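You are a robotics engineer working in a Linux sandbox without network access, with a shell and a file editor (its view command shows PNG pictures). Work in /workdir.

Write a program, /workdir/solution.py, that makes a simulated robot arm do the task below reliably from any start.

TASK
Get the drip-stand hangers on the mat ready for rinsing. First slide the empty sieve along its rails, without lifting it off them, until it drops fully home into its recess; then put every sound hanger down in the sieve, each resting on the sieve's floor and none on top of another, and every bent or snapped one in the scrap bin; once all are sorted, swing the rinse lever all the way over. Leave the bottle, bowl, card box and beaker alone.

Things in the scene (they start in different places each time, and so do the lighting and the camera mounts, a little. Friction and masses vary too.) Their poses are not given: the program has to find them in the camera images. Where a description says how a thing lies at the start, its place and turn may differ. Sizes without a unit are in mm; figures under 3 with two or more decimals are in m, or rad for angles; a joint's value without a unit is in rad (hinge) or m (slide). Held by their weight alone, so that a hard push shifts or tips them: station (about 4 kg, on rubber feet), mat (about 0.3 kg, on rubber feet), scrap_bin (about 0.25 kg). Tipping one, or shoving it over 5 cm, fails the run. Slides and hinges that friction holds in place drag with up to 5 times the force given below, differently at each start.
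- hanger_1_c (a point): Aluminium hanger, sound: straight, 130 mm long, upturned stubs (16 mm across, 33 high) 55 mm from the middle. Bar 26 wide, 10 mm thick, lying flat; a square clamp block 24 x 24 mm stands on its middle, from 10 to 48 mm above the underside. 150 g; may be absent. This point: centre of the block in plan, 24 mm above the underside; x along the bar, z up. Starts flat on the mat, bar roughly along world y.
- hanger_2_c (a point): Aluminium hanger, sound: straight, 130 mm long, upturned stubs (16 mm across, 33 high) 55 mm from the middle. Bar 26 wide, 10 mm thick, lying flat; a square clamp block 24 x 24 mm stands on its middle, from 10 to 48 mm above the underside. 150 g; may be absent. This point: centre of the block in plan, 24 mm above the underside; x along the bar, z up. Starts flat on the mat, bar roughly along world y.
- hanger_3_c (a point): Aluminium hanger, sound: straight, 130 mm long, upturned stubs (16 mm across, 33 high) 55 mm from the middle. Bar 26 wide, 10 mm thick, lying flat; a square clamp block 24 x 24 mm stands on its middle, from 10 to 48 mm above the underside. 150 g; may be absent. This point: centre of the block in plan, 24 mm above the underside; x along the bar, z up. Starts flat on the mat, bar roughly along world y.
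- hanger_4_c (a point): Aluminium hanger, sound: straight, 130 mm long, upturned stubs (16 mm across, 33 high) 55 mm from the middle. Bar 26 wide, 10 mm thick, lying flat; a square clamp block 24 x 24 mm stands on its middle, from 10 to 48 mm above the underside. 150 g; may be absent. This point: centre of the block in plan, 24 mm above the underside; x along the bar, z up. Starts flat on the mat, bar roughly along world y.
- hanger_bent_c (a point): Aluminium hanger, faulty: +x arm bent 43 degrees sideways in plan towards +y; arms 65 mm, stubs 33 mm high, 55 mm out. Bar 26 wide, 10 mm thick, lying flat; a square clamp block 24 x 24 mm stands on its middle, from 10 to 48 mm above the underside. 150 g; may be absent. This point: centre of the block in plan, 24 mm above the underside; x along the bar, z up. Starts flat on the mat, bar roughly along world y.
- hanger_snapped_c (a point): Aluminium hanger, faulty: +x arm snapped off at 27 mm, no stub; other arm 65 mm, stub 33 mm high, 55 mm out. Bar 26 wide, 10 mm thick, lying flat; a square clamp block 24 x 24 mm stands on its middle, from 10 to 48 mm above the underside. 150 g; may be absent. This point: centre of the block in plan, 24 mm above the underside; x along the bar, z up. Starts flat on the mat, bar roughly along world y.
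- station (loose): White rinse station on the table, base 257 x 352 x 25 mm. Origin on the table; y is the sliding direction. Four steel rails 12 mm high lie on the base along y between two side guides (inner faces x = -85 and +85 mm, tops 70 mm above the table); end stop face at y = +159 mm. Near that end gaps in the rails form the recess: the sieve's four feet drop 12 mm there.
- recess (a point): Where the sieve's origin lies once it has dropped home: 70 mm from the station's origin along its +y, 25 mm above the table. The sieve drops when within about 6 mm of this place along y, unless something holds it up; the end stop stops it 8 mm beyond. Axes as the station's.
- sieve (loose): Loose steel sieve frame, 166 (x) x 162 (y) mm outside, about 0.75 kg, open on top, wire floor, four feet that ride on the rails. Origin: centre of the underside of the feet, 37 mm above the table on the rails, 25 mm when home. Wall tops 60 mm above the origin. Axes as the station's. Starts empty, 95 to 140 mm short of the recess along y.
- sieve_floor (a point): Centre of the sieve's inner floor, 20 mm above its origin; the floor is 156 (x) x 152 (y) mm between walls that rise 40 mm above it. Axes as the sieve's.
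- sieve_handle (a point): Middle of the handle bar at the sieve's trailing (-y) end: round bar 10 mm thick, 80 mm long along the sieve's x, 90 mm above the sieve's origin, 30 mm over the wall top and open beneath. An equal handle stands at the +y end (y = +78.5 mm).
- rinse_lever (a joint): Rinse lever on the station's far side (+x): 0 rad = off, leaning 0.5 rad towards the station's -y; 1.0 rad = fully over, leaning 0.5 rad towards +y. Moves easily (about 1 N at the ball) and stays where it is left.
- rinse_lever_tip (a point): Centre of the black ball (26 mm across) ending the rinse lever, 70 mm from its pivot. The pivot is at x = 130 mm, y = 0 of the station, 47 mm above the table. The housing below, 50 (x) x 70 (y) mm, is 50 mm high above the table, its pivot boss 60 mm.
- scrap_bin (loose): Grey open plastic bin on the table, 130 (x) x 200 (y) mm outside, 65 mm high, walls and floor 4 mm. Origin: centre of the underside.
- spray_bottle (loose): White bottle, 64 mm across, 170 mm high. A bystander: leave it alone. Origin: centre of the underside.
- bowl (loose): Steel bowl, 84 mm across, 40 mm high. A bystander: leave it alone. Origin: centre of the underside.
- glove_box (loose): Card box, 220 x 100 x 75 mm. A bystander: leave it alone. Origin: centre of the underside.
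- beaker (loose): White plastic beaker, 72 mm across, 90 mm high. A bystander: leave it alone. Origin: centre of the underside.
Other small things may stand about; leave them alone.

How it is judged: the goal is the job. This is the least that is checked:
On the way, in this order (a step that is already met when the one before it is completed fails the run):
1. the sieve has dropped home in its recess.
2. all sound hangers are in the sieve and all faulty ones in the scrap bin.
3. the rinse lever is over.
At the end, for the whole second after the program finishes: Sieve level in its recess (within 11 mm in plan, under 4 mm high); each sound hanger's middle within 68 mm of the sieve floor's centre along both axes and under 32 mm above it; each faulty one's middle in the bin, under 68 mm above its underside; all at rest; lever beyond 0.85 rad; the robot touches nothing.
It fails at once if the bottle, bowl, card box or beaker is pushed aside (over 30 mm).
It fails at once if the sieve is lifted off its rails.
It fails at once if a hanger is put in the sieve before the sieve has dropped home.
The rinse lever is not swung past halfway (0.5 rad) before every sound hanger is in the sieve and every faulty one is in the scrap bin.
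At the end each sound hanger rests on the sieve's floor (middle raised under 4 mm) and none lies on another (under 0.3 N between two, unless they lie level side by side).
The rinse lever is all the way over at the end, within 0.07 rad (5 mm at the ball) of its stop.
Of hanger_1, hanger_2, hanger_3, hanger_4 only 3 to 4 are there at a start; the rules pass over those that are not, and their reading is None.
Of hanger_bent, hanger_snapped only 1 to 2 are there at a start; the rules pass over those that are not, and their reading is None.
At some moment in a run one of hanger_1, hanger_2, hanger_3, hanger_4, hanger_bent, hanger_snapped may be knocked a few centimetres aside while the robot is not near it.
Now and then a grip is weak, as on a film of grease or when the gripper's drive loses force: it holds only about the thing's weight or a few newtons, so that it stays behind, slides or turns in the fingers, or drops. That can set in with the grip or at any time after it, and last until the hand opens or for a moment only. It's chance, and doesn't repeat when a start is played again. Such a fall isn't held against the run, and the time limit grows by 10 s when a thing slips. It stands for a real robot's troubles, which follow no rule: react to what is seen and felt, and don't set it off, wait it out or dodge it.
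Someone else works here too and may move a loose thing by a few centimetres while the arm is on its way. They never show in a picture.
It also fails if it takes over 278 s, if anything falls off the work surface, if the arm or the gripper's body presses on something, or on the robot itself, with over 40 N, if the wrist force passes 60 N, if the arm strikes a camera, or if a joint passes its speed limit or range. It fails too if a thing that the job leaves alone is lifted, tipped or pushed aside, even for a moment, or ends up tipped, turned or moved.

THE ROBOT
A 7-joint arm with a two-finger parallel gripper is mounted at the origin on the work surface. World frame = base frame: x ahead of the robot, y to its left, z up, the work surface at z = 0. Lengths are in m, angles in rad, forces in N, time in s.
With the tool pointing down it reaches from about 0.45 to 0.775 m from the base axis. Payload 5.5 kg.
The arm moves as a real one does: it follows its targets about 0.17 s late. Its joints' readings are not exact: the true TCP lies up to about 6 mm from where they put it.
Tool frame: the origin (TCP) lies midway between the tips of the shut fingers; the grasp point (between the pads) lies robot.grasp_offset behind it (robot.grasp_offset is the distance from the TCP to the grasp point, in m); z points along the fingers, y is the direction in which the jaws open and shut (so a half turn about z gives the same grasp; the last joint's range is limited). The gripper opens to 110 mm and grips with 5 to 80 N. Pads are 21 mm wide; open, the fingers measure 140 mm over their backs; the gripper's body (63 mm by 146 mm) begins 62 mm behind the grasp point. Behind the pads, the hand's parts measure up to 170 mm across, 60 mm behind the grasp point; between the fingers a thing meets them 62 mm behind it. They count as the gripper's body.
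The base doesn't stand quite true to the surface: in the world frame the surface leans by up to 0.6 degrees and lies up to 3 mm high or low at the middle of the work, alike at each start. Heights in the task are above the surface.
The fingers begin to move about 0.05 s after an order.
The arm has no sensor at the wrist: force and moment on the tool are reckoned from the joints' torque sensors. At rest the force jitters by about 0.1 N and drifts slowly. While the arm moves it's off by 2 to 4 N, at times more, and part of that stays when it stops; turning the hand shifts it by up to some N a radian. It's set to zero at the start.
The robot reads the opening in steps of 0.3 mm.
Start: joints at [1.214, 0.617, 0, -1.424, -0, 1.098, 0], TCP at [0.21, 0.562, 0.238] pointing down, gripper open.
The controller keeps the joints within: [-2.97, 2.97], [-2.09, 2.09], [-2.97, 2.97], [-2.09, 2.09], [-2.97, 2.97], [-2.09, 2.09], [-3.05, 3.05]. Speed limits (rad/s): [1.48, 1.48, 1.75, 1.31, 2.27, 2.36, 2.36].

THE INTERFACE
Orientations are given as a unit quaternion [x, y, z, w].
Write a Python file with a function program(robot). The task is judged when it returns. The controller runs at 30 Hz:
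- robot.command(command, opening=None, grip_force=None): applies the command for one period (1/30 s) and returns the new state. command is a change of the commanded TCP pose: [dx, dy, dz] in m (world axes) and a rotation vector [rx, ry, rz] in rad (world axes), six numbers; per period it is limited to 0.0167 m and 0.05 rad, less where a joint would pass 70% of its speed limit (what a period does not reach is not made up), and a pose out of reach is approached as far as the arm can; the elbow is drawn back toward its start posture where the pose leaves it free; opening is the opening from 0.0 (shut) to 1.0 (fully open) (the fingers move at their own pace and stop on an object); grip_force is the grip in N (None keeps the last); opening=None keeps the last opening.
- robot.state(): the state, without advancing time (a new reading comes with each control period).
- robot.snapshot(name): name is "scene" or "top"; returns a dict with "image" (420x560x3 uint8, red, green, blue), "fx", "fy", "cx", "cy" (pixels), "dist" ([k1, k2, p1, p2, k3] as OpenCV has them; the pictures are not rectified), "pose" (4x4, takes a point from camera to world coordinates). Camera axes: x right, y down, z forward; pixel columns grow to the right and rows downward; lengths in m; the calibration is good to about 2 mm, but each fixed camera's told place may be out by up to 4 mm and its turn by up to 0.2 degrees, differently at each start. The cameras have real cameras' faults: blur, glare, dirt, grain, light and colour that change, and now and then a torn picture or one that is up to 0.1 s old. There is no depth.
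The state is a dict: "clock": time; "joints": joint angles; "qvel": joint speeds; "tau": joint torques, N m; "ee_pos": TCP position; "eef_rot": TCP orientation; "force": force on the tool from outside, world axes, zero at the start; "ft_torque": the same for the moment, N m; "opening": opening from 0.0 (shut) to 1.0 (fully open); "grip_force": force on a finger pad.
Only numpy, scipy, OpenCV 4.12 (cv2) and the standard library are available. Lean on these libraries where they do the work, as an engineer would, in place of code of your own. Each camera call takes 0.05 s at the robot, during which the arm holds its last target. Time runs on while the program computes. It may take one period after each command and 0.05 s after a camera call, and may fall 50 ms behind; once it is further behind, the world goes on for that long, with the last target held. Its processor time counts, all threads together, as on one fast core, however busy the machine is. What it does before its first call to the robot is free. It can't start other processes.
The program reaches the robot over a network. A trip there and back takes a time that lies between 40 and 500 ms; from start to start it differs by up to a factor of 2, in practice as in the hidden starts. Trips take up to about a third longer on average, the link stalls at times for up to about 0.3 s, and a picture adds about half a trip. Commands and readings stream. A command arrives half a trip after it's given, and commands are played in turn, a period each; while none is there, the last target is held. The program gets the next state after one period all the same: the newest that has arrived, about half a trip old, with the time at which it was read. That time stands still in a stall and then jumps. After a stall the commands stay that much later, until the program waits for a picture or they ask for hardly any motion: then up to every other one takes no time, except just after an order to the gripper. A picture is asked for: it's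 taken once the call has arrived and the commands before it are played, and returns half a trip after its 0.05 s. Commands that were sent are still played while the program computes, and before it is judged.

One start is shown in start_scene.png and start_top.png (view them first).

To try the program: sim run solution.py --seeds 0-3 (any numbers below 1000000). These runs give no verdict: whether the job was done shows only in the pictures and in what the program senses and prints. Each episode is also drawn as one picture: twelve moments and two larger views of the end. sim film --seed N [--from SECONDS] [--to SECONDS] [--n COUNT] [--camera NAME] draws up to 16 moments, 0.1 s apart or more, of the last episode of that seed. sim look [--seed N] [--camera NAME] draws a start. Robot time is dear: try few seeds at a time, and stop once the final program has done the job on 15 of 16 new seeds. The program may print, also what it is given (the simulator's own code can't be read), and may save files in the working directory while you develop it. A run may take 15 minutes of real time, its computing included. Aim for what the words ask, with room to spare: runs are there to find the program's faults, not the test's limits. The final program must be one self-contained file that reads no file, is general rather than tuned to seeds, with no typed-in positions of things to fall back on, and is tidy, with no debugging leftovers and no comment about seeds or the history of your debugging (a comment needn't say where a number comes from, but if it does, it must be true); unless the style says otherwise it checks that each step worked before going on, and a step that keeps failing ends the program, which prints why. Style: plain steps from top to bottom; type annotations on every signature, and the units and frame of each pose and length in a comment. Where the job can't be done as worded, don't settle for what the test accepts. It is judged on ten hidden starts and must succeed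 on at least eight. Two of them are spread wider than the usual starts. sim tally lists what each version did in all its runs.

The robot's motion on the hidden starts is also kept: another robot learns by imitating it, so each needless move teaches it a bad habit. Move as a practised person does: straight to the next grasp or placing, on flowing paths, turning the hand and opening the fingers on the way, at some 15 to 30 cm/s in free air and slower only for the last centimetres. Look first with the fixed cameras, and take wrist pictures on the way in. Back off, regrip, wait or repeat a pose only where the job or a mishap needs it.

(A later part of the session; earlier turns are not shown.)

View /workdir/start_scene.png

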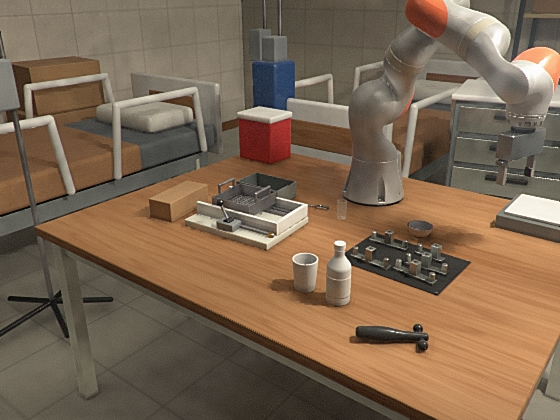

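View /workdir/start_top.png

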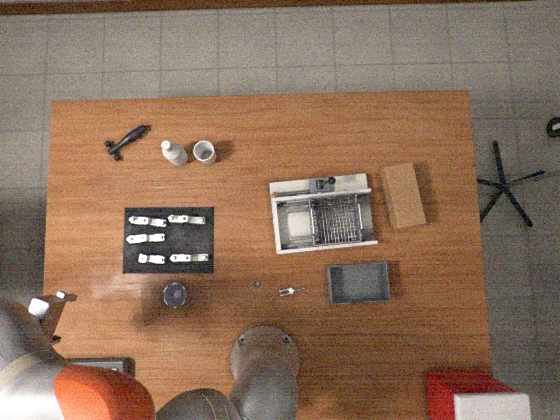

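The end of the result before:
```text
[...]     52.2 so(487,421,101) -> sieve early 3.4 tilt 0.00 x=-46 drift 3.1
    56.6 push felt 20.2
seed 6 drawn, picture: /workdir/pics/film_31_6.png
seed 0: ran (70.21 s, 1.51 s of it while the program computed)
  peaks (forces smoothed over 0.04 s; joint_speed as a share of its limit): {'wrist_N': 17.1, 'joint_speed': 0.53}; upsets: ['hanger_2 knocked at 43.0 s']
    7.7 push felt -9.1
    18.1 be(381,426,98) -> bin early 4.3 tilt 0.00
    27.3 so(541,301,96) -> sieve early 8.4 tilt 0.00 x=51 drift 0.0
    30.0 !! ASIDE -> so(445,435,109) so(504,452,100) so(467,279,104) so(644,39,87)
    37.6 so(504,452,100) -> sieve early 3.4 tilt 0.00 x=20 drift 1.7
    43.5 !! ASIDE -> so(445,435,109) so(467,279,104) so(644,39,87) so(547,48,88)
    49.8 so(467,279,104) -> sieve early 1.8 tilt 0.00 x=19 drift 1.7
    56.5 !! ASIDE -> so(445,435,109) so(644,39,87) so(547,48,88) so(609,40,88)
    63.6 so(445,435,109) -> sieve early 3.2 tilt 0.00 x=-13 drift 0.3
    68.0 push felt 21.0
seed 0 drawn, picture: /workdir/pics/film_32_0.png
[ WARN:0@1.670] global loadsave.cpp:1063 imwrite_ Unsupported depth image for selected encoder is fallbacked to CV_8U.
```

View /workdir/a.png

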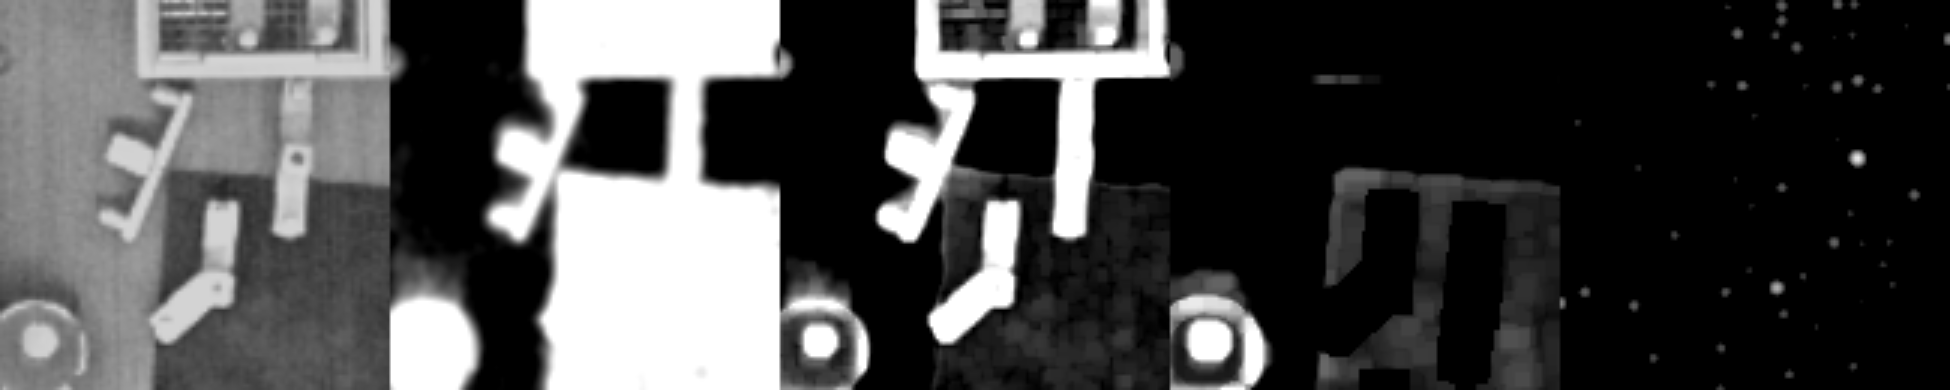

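View /workdir/pics/film_32_0.png

```bash
cd /workdir; cat > tl.py <<'E'
import pickle,numpy as np,sys
np.set_printoptions(precision=1,suppress=True,linewidth=200)
log,pics,st=pickle.load(open(f'runs/{sys.argv[1]}.pkl','rb')); a,b=float(sys.argv[2]),float(sys.argv[3]); n=int(sys.argv[4])
L=[l for l in log if a<l[3]['clock']<b]
for p,l in zip(L[::n],L[n::n]):
    s=l[3]; print('%.2f'%s['clock'],s['ee_pos']*1000,'v%.0f'%(np.linalg.norm(s['ee_pos']-p[3]['ee_pos'])/max(s['clock']-p[3]['clock'],1e-3)*1000),s['force'],'%.1f %.1f/%.0f'%(s['opening']*110,s['grip_force'],l[2]))
print([(round(p[0],1),p[1]) for p in pics if a<p[0]<b])
E
python3 tl.py 6 0 29 7; python3 tl.py 0 25.5 27.5 2
```

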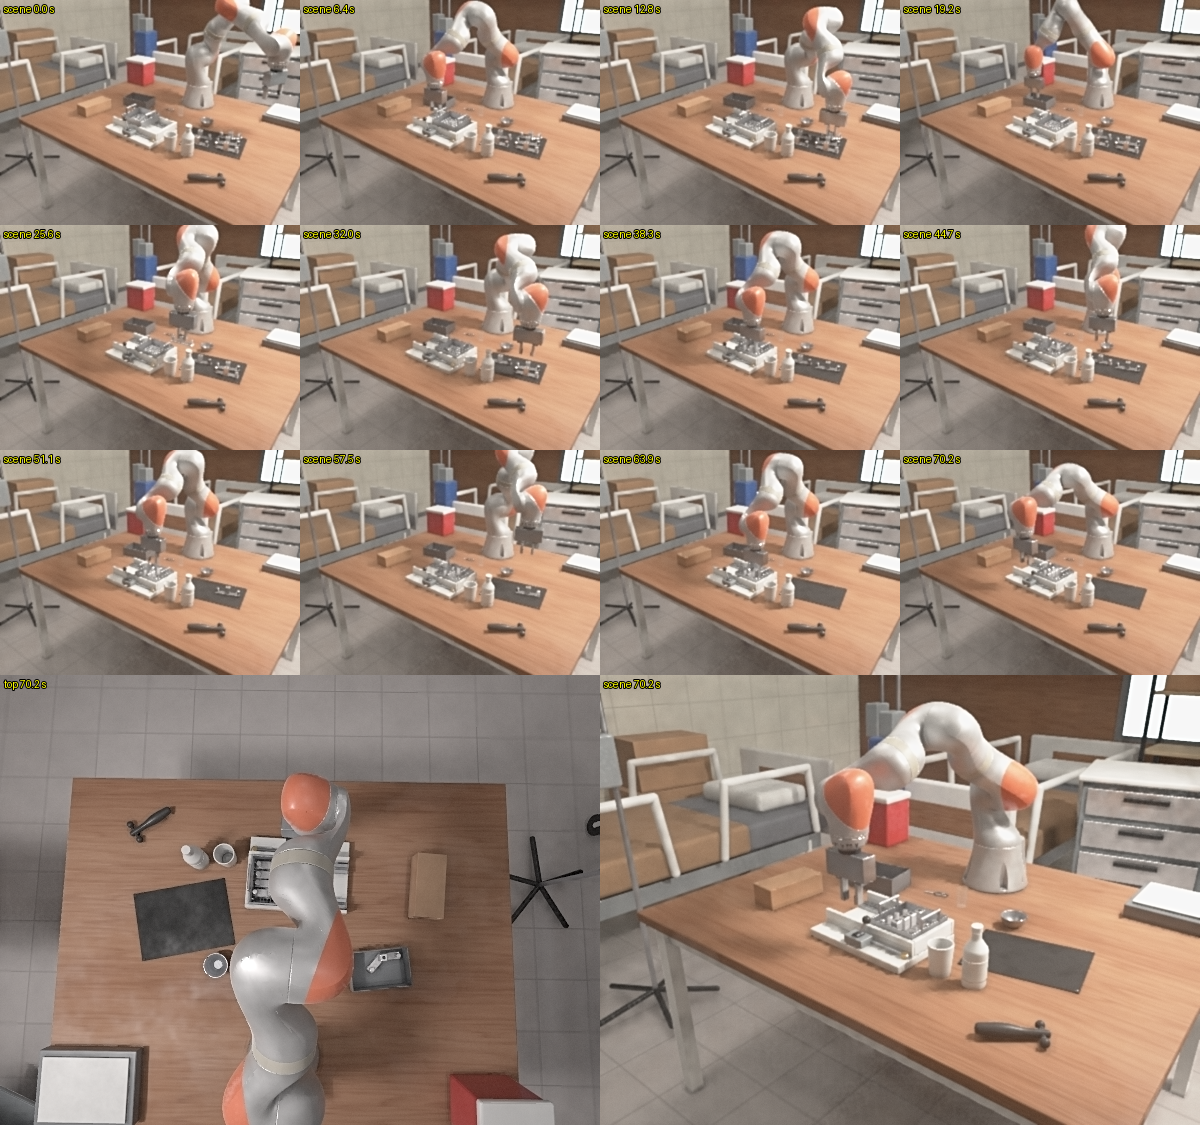

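```text
1.65 [209.8 561.9 237.5] v2 [-0.   0.3 -0.1] 68.1 0.0/5
1.88 [216.4 544.9 237.5] v78 [-3.   3.2 -0.4] 50.2 0.0/5
2.11 [235.7 497.3 237.4] v228 [-1.2  2.7 -0.3] 49.9 0.0/5
2.35 [259.4 437.4 234.4] v267 [-1.4  1.1 -0.1] 49.9 0.0/5
2.58 [282.2 379.4 229.3] v268 [-0.1 -0.6 -0.4] 49.9 0.0/5
2.81 [302.2 328.2 224.6] v245 [-0.1 -0.   0.1] 49.9 0.0/5
3.05 [325.8 268.2 219. ] v268 [0.8 0.8 0.7] 49.9 0.0/5
3.28 [348.7 210.  213.7] v269 [ 0.8 -0.7 -0.1] 49.9 0.0/5
3.51 [370.8 153.7 208.5] v270 [0.8 0.  0. ] 49.9 0.0/5
3.73 [392.8  97.5 203.3] v269 [ 0.2 -0.5  0.6] 49.9 0.0/5
3.98 [417.3  35.  197.6] v270 [ 0.  -0.9  0. ] 49.9 0.0/5
4.22 [440.3 -23.4 192.3] v270 [ 1.2 -0.7 -0.2] 49.9 0.0/5
4.44 [462.4 -79.8 187.1] v270 [ 0.7 -2.2 -0.1] 49.9 0.0/5
4.67 [ 485.3 -138.3  181.8] v270 [ 1.1 -1.6  0.5] 49.9 0.0/5
4.91 [ 508.  -196.3  175.8] v268 [ 1.7 -2.8  1. ] 49.9 0.0/5
5.14 [ 522.9 -235.5  151.6] v208 [ 1. -5.  2.] 49.9 0.0/5
5.38 [ 525.2 -237.   113.5] v164 [ 0.6 -4.5  0.3] 49.9 0.0/5
5.61 [ 525.2 -216.9  103.8] v96 [  3.8 -12.1   4.8] 49.6 2.0/5
5.84 [ 524.9 -191.7  103.1] v108 [ 2.1 -6.9  1.8] 49.9 1.0/5
6.08 [ 524.4 -166.   102.9] v110 [ 2.  -5.9 -0.6] 49.9 0.7/5
6.32 [ 523.9 -139.4  102.9] v110 [ 1.9 -5.3 -1.1] 49.9 0.7/5
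6.54 [ 523.6 -117.7  103. ] v97 [ 0.8 -6.  -1.8] 49.9 0.6/5
6.78 [ 523.3 -101.7  103. ] v68 [ 1.9 -5.9 -0.9] 49.9 0.8/5
7.02 [523.  -90.4 103. ] v47 [ -0.4 -14.    0.6] 32.5 5.0/5
7.25 [523.  -87.4 103. ] v13 [ -0.4 -15.1   0.6] 26.5 5.0/5
7.47 [522.9 -87.1 103. ] v1 [ -0.2 -15.1   0.6] 25.9 5.0/5
7.72 [523.  -93.3 103. ] v26 [ -0.3 -11.3   0.8] 38.3 5.0/5
8.53 [ 523.4 -106.2  103. ] v16 [ 1.  -2.   0.4] 49.9 0.0/5
8.75 [ 523.2 -106.3  109.7] v30 [ 1.6 -3.  -2.4] 49.9 0.0/5
8.99 [ 522.5 -101.2  147.7] v159 [ 2.5 -4.9  0. ] 44.7 0.0/6
9.22 [514.3 -62.8 169.5] v192 [ 2.6 -6.7  1.7] 44.1 0.0/6
9.45 [501.7  -5.8 171.8] v260 [ 1.4 -5.8 -0.4] 44.1 0.0/6
9.68 [488.   55.4 172. ] v269 [ 1.2 -4.7  0.2] 44.1 0.0/6
9.93 [473.8 119.  172. ] v270 [ 0.9 -3.2 -0.2] 44.1 0.0/6
10.16 [461.7 172.7 172. ] v236 [ 2.2 -5.8  1.1] 44.1 0.0/6
10.38 [448.9 231.  171.9] v265 [ 1.5 -5.4  0.1] 44.1 0.0/6
10.62 [435.2 292.8 165.3] v264 [ 1.6 -3.   1.6] 44.1 0.0/6
10.86 [425.9 333.6 148.6] v193 [ 1.  -4.9  2.3] 44.1 0.0/6
11.08 [416.4 375.5 119.4] v231 [ 1.6 -4.   1.1] 44.1 0.0/6
11.57 [412.2 392.   76.7] v94 [ 2.  -3.5  1. ] 44.1 0.0/6
11.82 [412.3 392.2  73.2] v14 [ 1.4 -3.6  2.5] 44.1 0.0/6
12.05 [412.3 392.2  58.2] v64 [ 1.1 -2.9  1.7] 44.1 0.0/6
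12.22 [412.3 392.2  45.2] v74 [ 1.1 -3.9  1.9] 44.1 0.0/6
12.52 [412.2 392.2  28.6] v57 [ 2.4 -4.   2.4] 44.1 0.0/40
13.00 [412.3 392.3  26.2] v5 [ 1.1 -5.  10.2] 23.7 40.0/40
13.24 [412.2 392.1  26.7] v2 [ 2.8 -4.3 -1.1] 23.7 39.9/40
13.47 [412.1 392.1  42.5] v68 [ 1.1 -3.6 -4.3] 23.7 39.9/40
13.71 [412.4 391.8  80. ] v161 [ 1.8 -3.  -3.2] 23.7 39.9/40
13.93 [411.9 376.4 117.2] v179 [ 0.8 -0.4 -2.7] 23.7 39.9/40
14.18 [410.5 327.9 150.7] v244 [ 2.1 -1.8 -1.4] 23.7 39.9/40
14.41 [408.7 270.2 169. ] v260 [ 1.  -1.   0.6] 23.7 39.9/40
14.59 [407.  221.4 171.7] v267 [ 1.  -1.5 -1.1] 23.7 39.9/40
14.87 [404.5 164.3 172. ] v208 [ 0.7 -3.   0.1] 23.7 39.9/40
15.11 [403.4 136.6 171.9] v115 [ 1.8 -0.5 -1.2] 23.7 39.9/40
15.33 [403.1  79.6 172. ] v253 [ 1.2 -2.8 -0.5] 23.7 39.9/40
15.57 [405.1  17.2 172. ] v268 [ 1.5 -1.9 -1.1] 23.7 39.9/40
15.80 [402.6 -45.6 172. ] v269 [ 2.5 -2.8 -1.7] 23.7 39.9/40
16.03 [ 396.5 -108.1  172. ] v269 [ 0.7 -2.4 -0.8] 23.7 39.9/40
16.27 [ 393.1 -170.8  172. ] v269 [ 2.  -2.1 -1.4] 23.7 39.9/40
16.49 [ 390.8 -231.5  172. ] v270 [ 2.5 -2.6 -2.3] 23.7 39.9/40
16.74 [ 388.5 -297.8  169.6] v266 [ 2.3 -4.7 -0.4] 23.7 39.9/6
16.98 [ 386.5 -346.7  143.4] v238 [ 1.7 -3.3  0. ] 23.7 39.9/6
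17.05 [ 386.  -357.3  130.5] v223 [ 2.2 -4.3 -0.5] 24.0 6.0/6
17.44 [ 385.  -372.5   86.6] v119 [ 1.  -3.7  0.5] 24.0 6.0/6
17.67 [ 385.  -372.7   70.5] v71 [ 1.3 -3.4 -0.8] 24.0 6.0/6
17.91 [ 385.  -372.7   53.8] v69 [ 2.1 -3.5  0.3] 24.0 6.0/6
18.13 [ 384.9 -372.7   41.1] v56 [ 0.9 -4.1  0.1] 24.0 6.0/6
18.37 [ 385.2 -372.8   31.6] v41 [ 0.7 -1.4 14. ] 24.0 6.0/6
19.20 [ 385.  -372.7   25. ] v8 [ 1.8 -4.3  1.2] 40.0 0.0/6
19.44 [ 384.9 -372.7   30.6] v23 [ 2.2 -4.6 -1.3] 40.0 0.0/6
19.67 [ 385.1 -372.7   59. ] v126 [ 1.8 -3.4 -0.8] 40.0 0.0/6
19.90 [ 385.9 -370.1  100.5] v178 [ 2.1 -4.9 -0.9] 40.0 0.0/6
20.14 [ 393.1 -345.5  146.6] v219 [ 1.4 -4.6  0.3] 43.3 0.0/6
20.38 [ 405.2 -302.2  169. ] v215 [ 1.9 -2.5  0.7] 44.1 0.0/6
20.60 [ 413.2 -272.8  171.7] v136 [ 0.2 -7.4  0.1] 44.1 0.0/6
20.84 [ 430.1 -213.6  172. ] v255 [ 0.9 -5.6  0. ] 44.1 0.0/6
21.07 [ 446.4 -155.4  172. ] v269 [ 1.4 -4.4 -0.3] 44.1 0.0/6
21.30 [463.2 -94.8 172. ] v270 [ 1.7 -5.  -0.2] 44.1 0.0/6
21.54 [480.7 -32.1 172. ] v270 [ 1.  -4.3 -0.5] 44.1 0.0/6
21.77 [497.   26.4 172. ] v270 [ 1.3 -4.7 -0.2] 44.1 0.0/6
22.01 [514.5  89.2 172. ] v270 [ 2.1 -4.7  0.6] 44.1 0.0/6
22.23 [530.9 147.7 172. ] v270 [ 0.5 -5.   1.5] 44.1 0.0/6
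22.47 [546.8 205.2 166.6] v256 [ 2.2 -2.8  1.3] 44.1 0.0/6
22.71 [556.4 241.1 129.3] v218 [ 1.6 -2.2  1.5] 44.1 0.0/6
23.25 [558.8 251.1  76.5] v99 [ 1.4 -4.2  2. ] 44.1 0.0/6
23.50 [559.  251.1  71.7] v19 [ 0. -4.  2.] 44.1 0.0/6
23.73 [558.9 251.1  55.3] v70 [ 1.  -3.1  0.9] 44.1 0.0/6
23.97 [558.9 251.1  38. ] v74 [ 2.  -3.6  0.7] 44.1 0.0/6
24.20 [558.8 251.1  27.3] v46 [ 1.6 -3.6  1.6] 44.1 0.0/40
24.62 [558.9 251.1  26.2] v3 [ 0.5 -4.7  7.5] 23.7 40.0/40
24.85 [558.8 251.   27.1] v4 [ 1.9 -4.4 -1.3] 23.7 39.9/40
25.08 [558.8 251.   45.8] v80 [ 1.9 -3.2 -2.8] 23.7 39.9/40
25.32 [559.  250.8  84.7] v166 [ 1.2 -2.3 -3. ] 23.7 39.9/40
25.56 [559.8 240.  133.1] v205 [ 1.6 -0.2 -2.3] 23.7 39.9/40
25.79 [562.3 202.  166.1] v216 [ 1.7 -0.9 -0.5] 23.7 39.9/40
26.01 [565.6 147.3 171.5] v255 [ 1.4 -2.3 -2. ] 23.7 39.9/40
26.25 [568.6  92.  171.9] v229 [ 2. -1. -1.] 23.7 39.9/40
26.48 [571.3  47.6 165.5] v193 [ 1.  -5.2  0.5] 23.7 39.9/6
26.72 [572.2  27.3 132.8] v165 [ 2.5 -4.4 -0.8] 24.0 6.0/6
26.95 [572.1  25.3 108.1] v106 [ 1.6 -3.8 -0.7] 24.0 6.0/6
27.18 [572.1  25.2  91.3] v72 [ 2.2 -4.2  0.5] 24.0 6.0/6
27.43 [572.1  25.1  78. ] v55 [ 1.6 -3.5  0.2] 24.0 6.0/6
27.65 [572.3  25.2  69. ] v40 [ 0.6 -3.4 13.9] 24.0 6.0/6
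28.27 [572.1  25.2  63. ] v10 [ 1.  -3.7  1.5] 40.0 0.0/6
28.51 [572.1  25.2  65.1] v9 [ 2.1 -3.3 -2. ] 40.0 0.0/6
28.75 [572.2  25.2  89.5] v101 [ 2.2 -4.7 -2.4] 40.0 0.0/6
28.98 [572.4  26.9 134.2] v199 [ 1.9 -4.7 -1.2] 41.6 0.0/6
[(7.8, 'scene'), (7.8, 'top'), (11.2, 'scene'), (12.6, 'top'), (18.4, 'scene'), (18.4, 'top'), (22.8, 'scene'), (24.2, 'top'), (27.8, 'scene'), (27.8, 'top')]
25.57 [571.1 220.3 168. ] v249 [ 4.9 -2.9 -2.2] 23.7 39.8/40
25.63 [576.4 206.3 169.9] v259 [ 3.3 -3.2 -1.5] 23.7 39.8/40
25.71 [583.4 187.9 171.1] v263 [ 3.4 -2.3 -0.6] 23.7 39.8/40
25.77 [589.7 171.3 171.5] v267 [ 3.5 -3.3 -1.5] 23.7 39.8/40
25.84 [596.1 154.6 171.8] v268 [ 3.8 -3.2 -2.7] 23.7 39.8/40
25.91 [602.5 137.8 171.9] v270 [ 4.8 -2.8 -1.7] 23.7 39.8/40
25.98 [609.  121.  171.9] v269 [ 3.9 -3.3 -0.4] 23.7 39.8/40
26.04 [615.4 104.2 171.9] v270 [ 4.4 -3.1 -0.8] 23.7 39.8/40
26.11 [621.7  87.7 171.6] v266 [ 4.5 -4.5 -1.3] 23.7 39.8/6
26.17 [627.   74.  170.6] v252 [ 4.3 -4.6 -1.1] 23.7 39.8/6
26.23 [632.3  60.1 167.4] v228 [ 4.6 -5.1 -0.4] 23.7 39.8/6
26.31 [636.7  48.2 160.1] v195 [ 5.  -6.9  0.5] 23.7 39.8/6
26.38 [639.2  41.4 150.8] v177 [ 4.6 -6.7  0.4] 24.0 6.0/6
26.44 [640.5  37.5 140.2] v170 [ 5.  -6.1 -0.7] 24.0 6.0/6
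26.51 [641.1  35.5 130.2] v154 [ 4.3 -5.4 -1. ] 24.0 6.0/6
26.57 [641.4  34.7 122.7] v128 [ 4.5 -4.7 -0.9] 24.0 6.1/6
26.64 [641.5  34.2 115. ] v103 [ 4.3 -5.5 -2.1] 24.0 6.0/6
26.71 [641.6  34.1 109.3] v86 [ 4.5 -4.9 -1.2] 24.0 6.0/6
26.77 [641.6  34.  104.2] v77 [ 5.2 -5.9 -0.5] 24.0 6.0/6
26.84 [641.7  33.9  99.3] v73 [ 4.5 -6.2 -0.6] 24.0 6.0/6
26.91 [641.7  33.9  94.6] v70 [ 4.5 -5.  -0.9] 24.0 6.0/6
26.92 [641.7  33.8  94. ] v69 [ 4.4 -5.5 -1.2] 24.0 6.0/6
26.92 [641.7  33.8  94. ] v0 [ 4.4 -5.5 -1.2] 24.0 6.0/6
26.92 [641.7  33.8  94. ] v0 [ 4.4 -5.5 -1.2] 24.0 6.0/6
27.17 [641.6  33.9  79.4] v59 [ 5.2 -4.3 -0.8] 24.0 6.0/6
27.23 [641.6  33.9  76.4] v44 [ 3.4 -4.2 11.4] 24.0 6.0/6
27.31 [642.   33.9  73.7] v37 [ 4.6 -5.6 11.8] 24.0 6.0/6
[(27.3, 'scene'), (27.3, 'top')]
```

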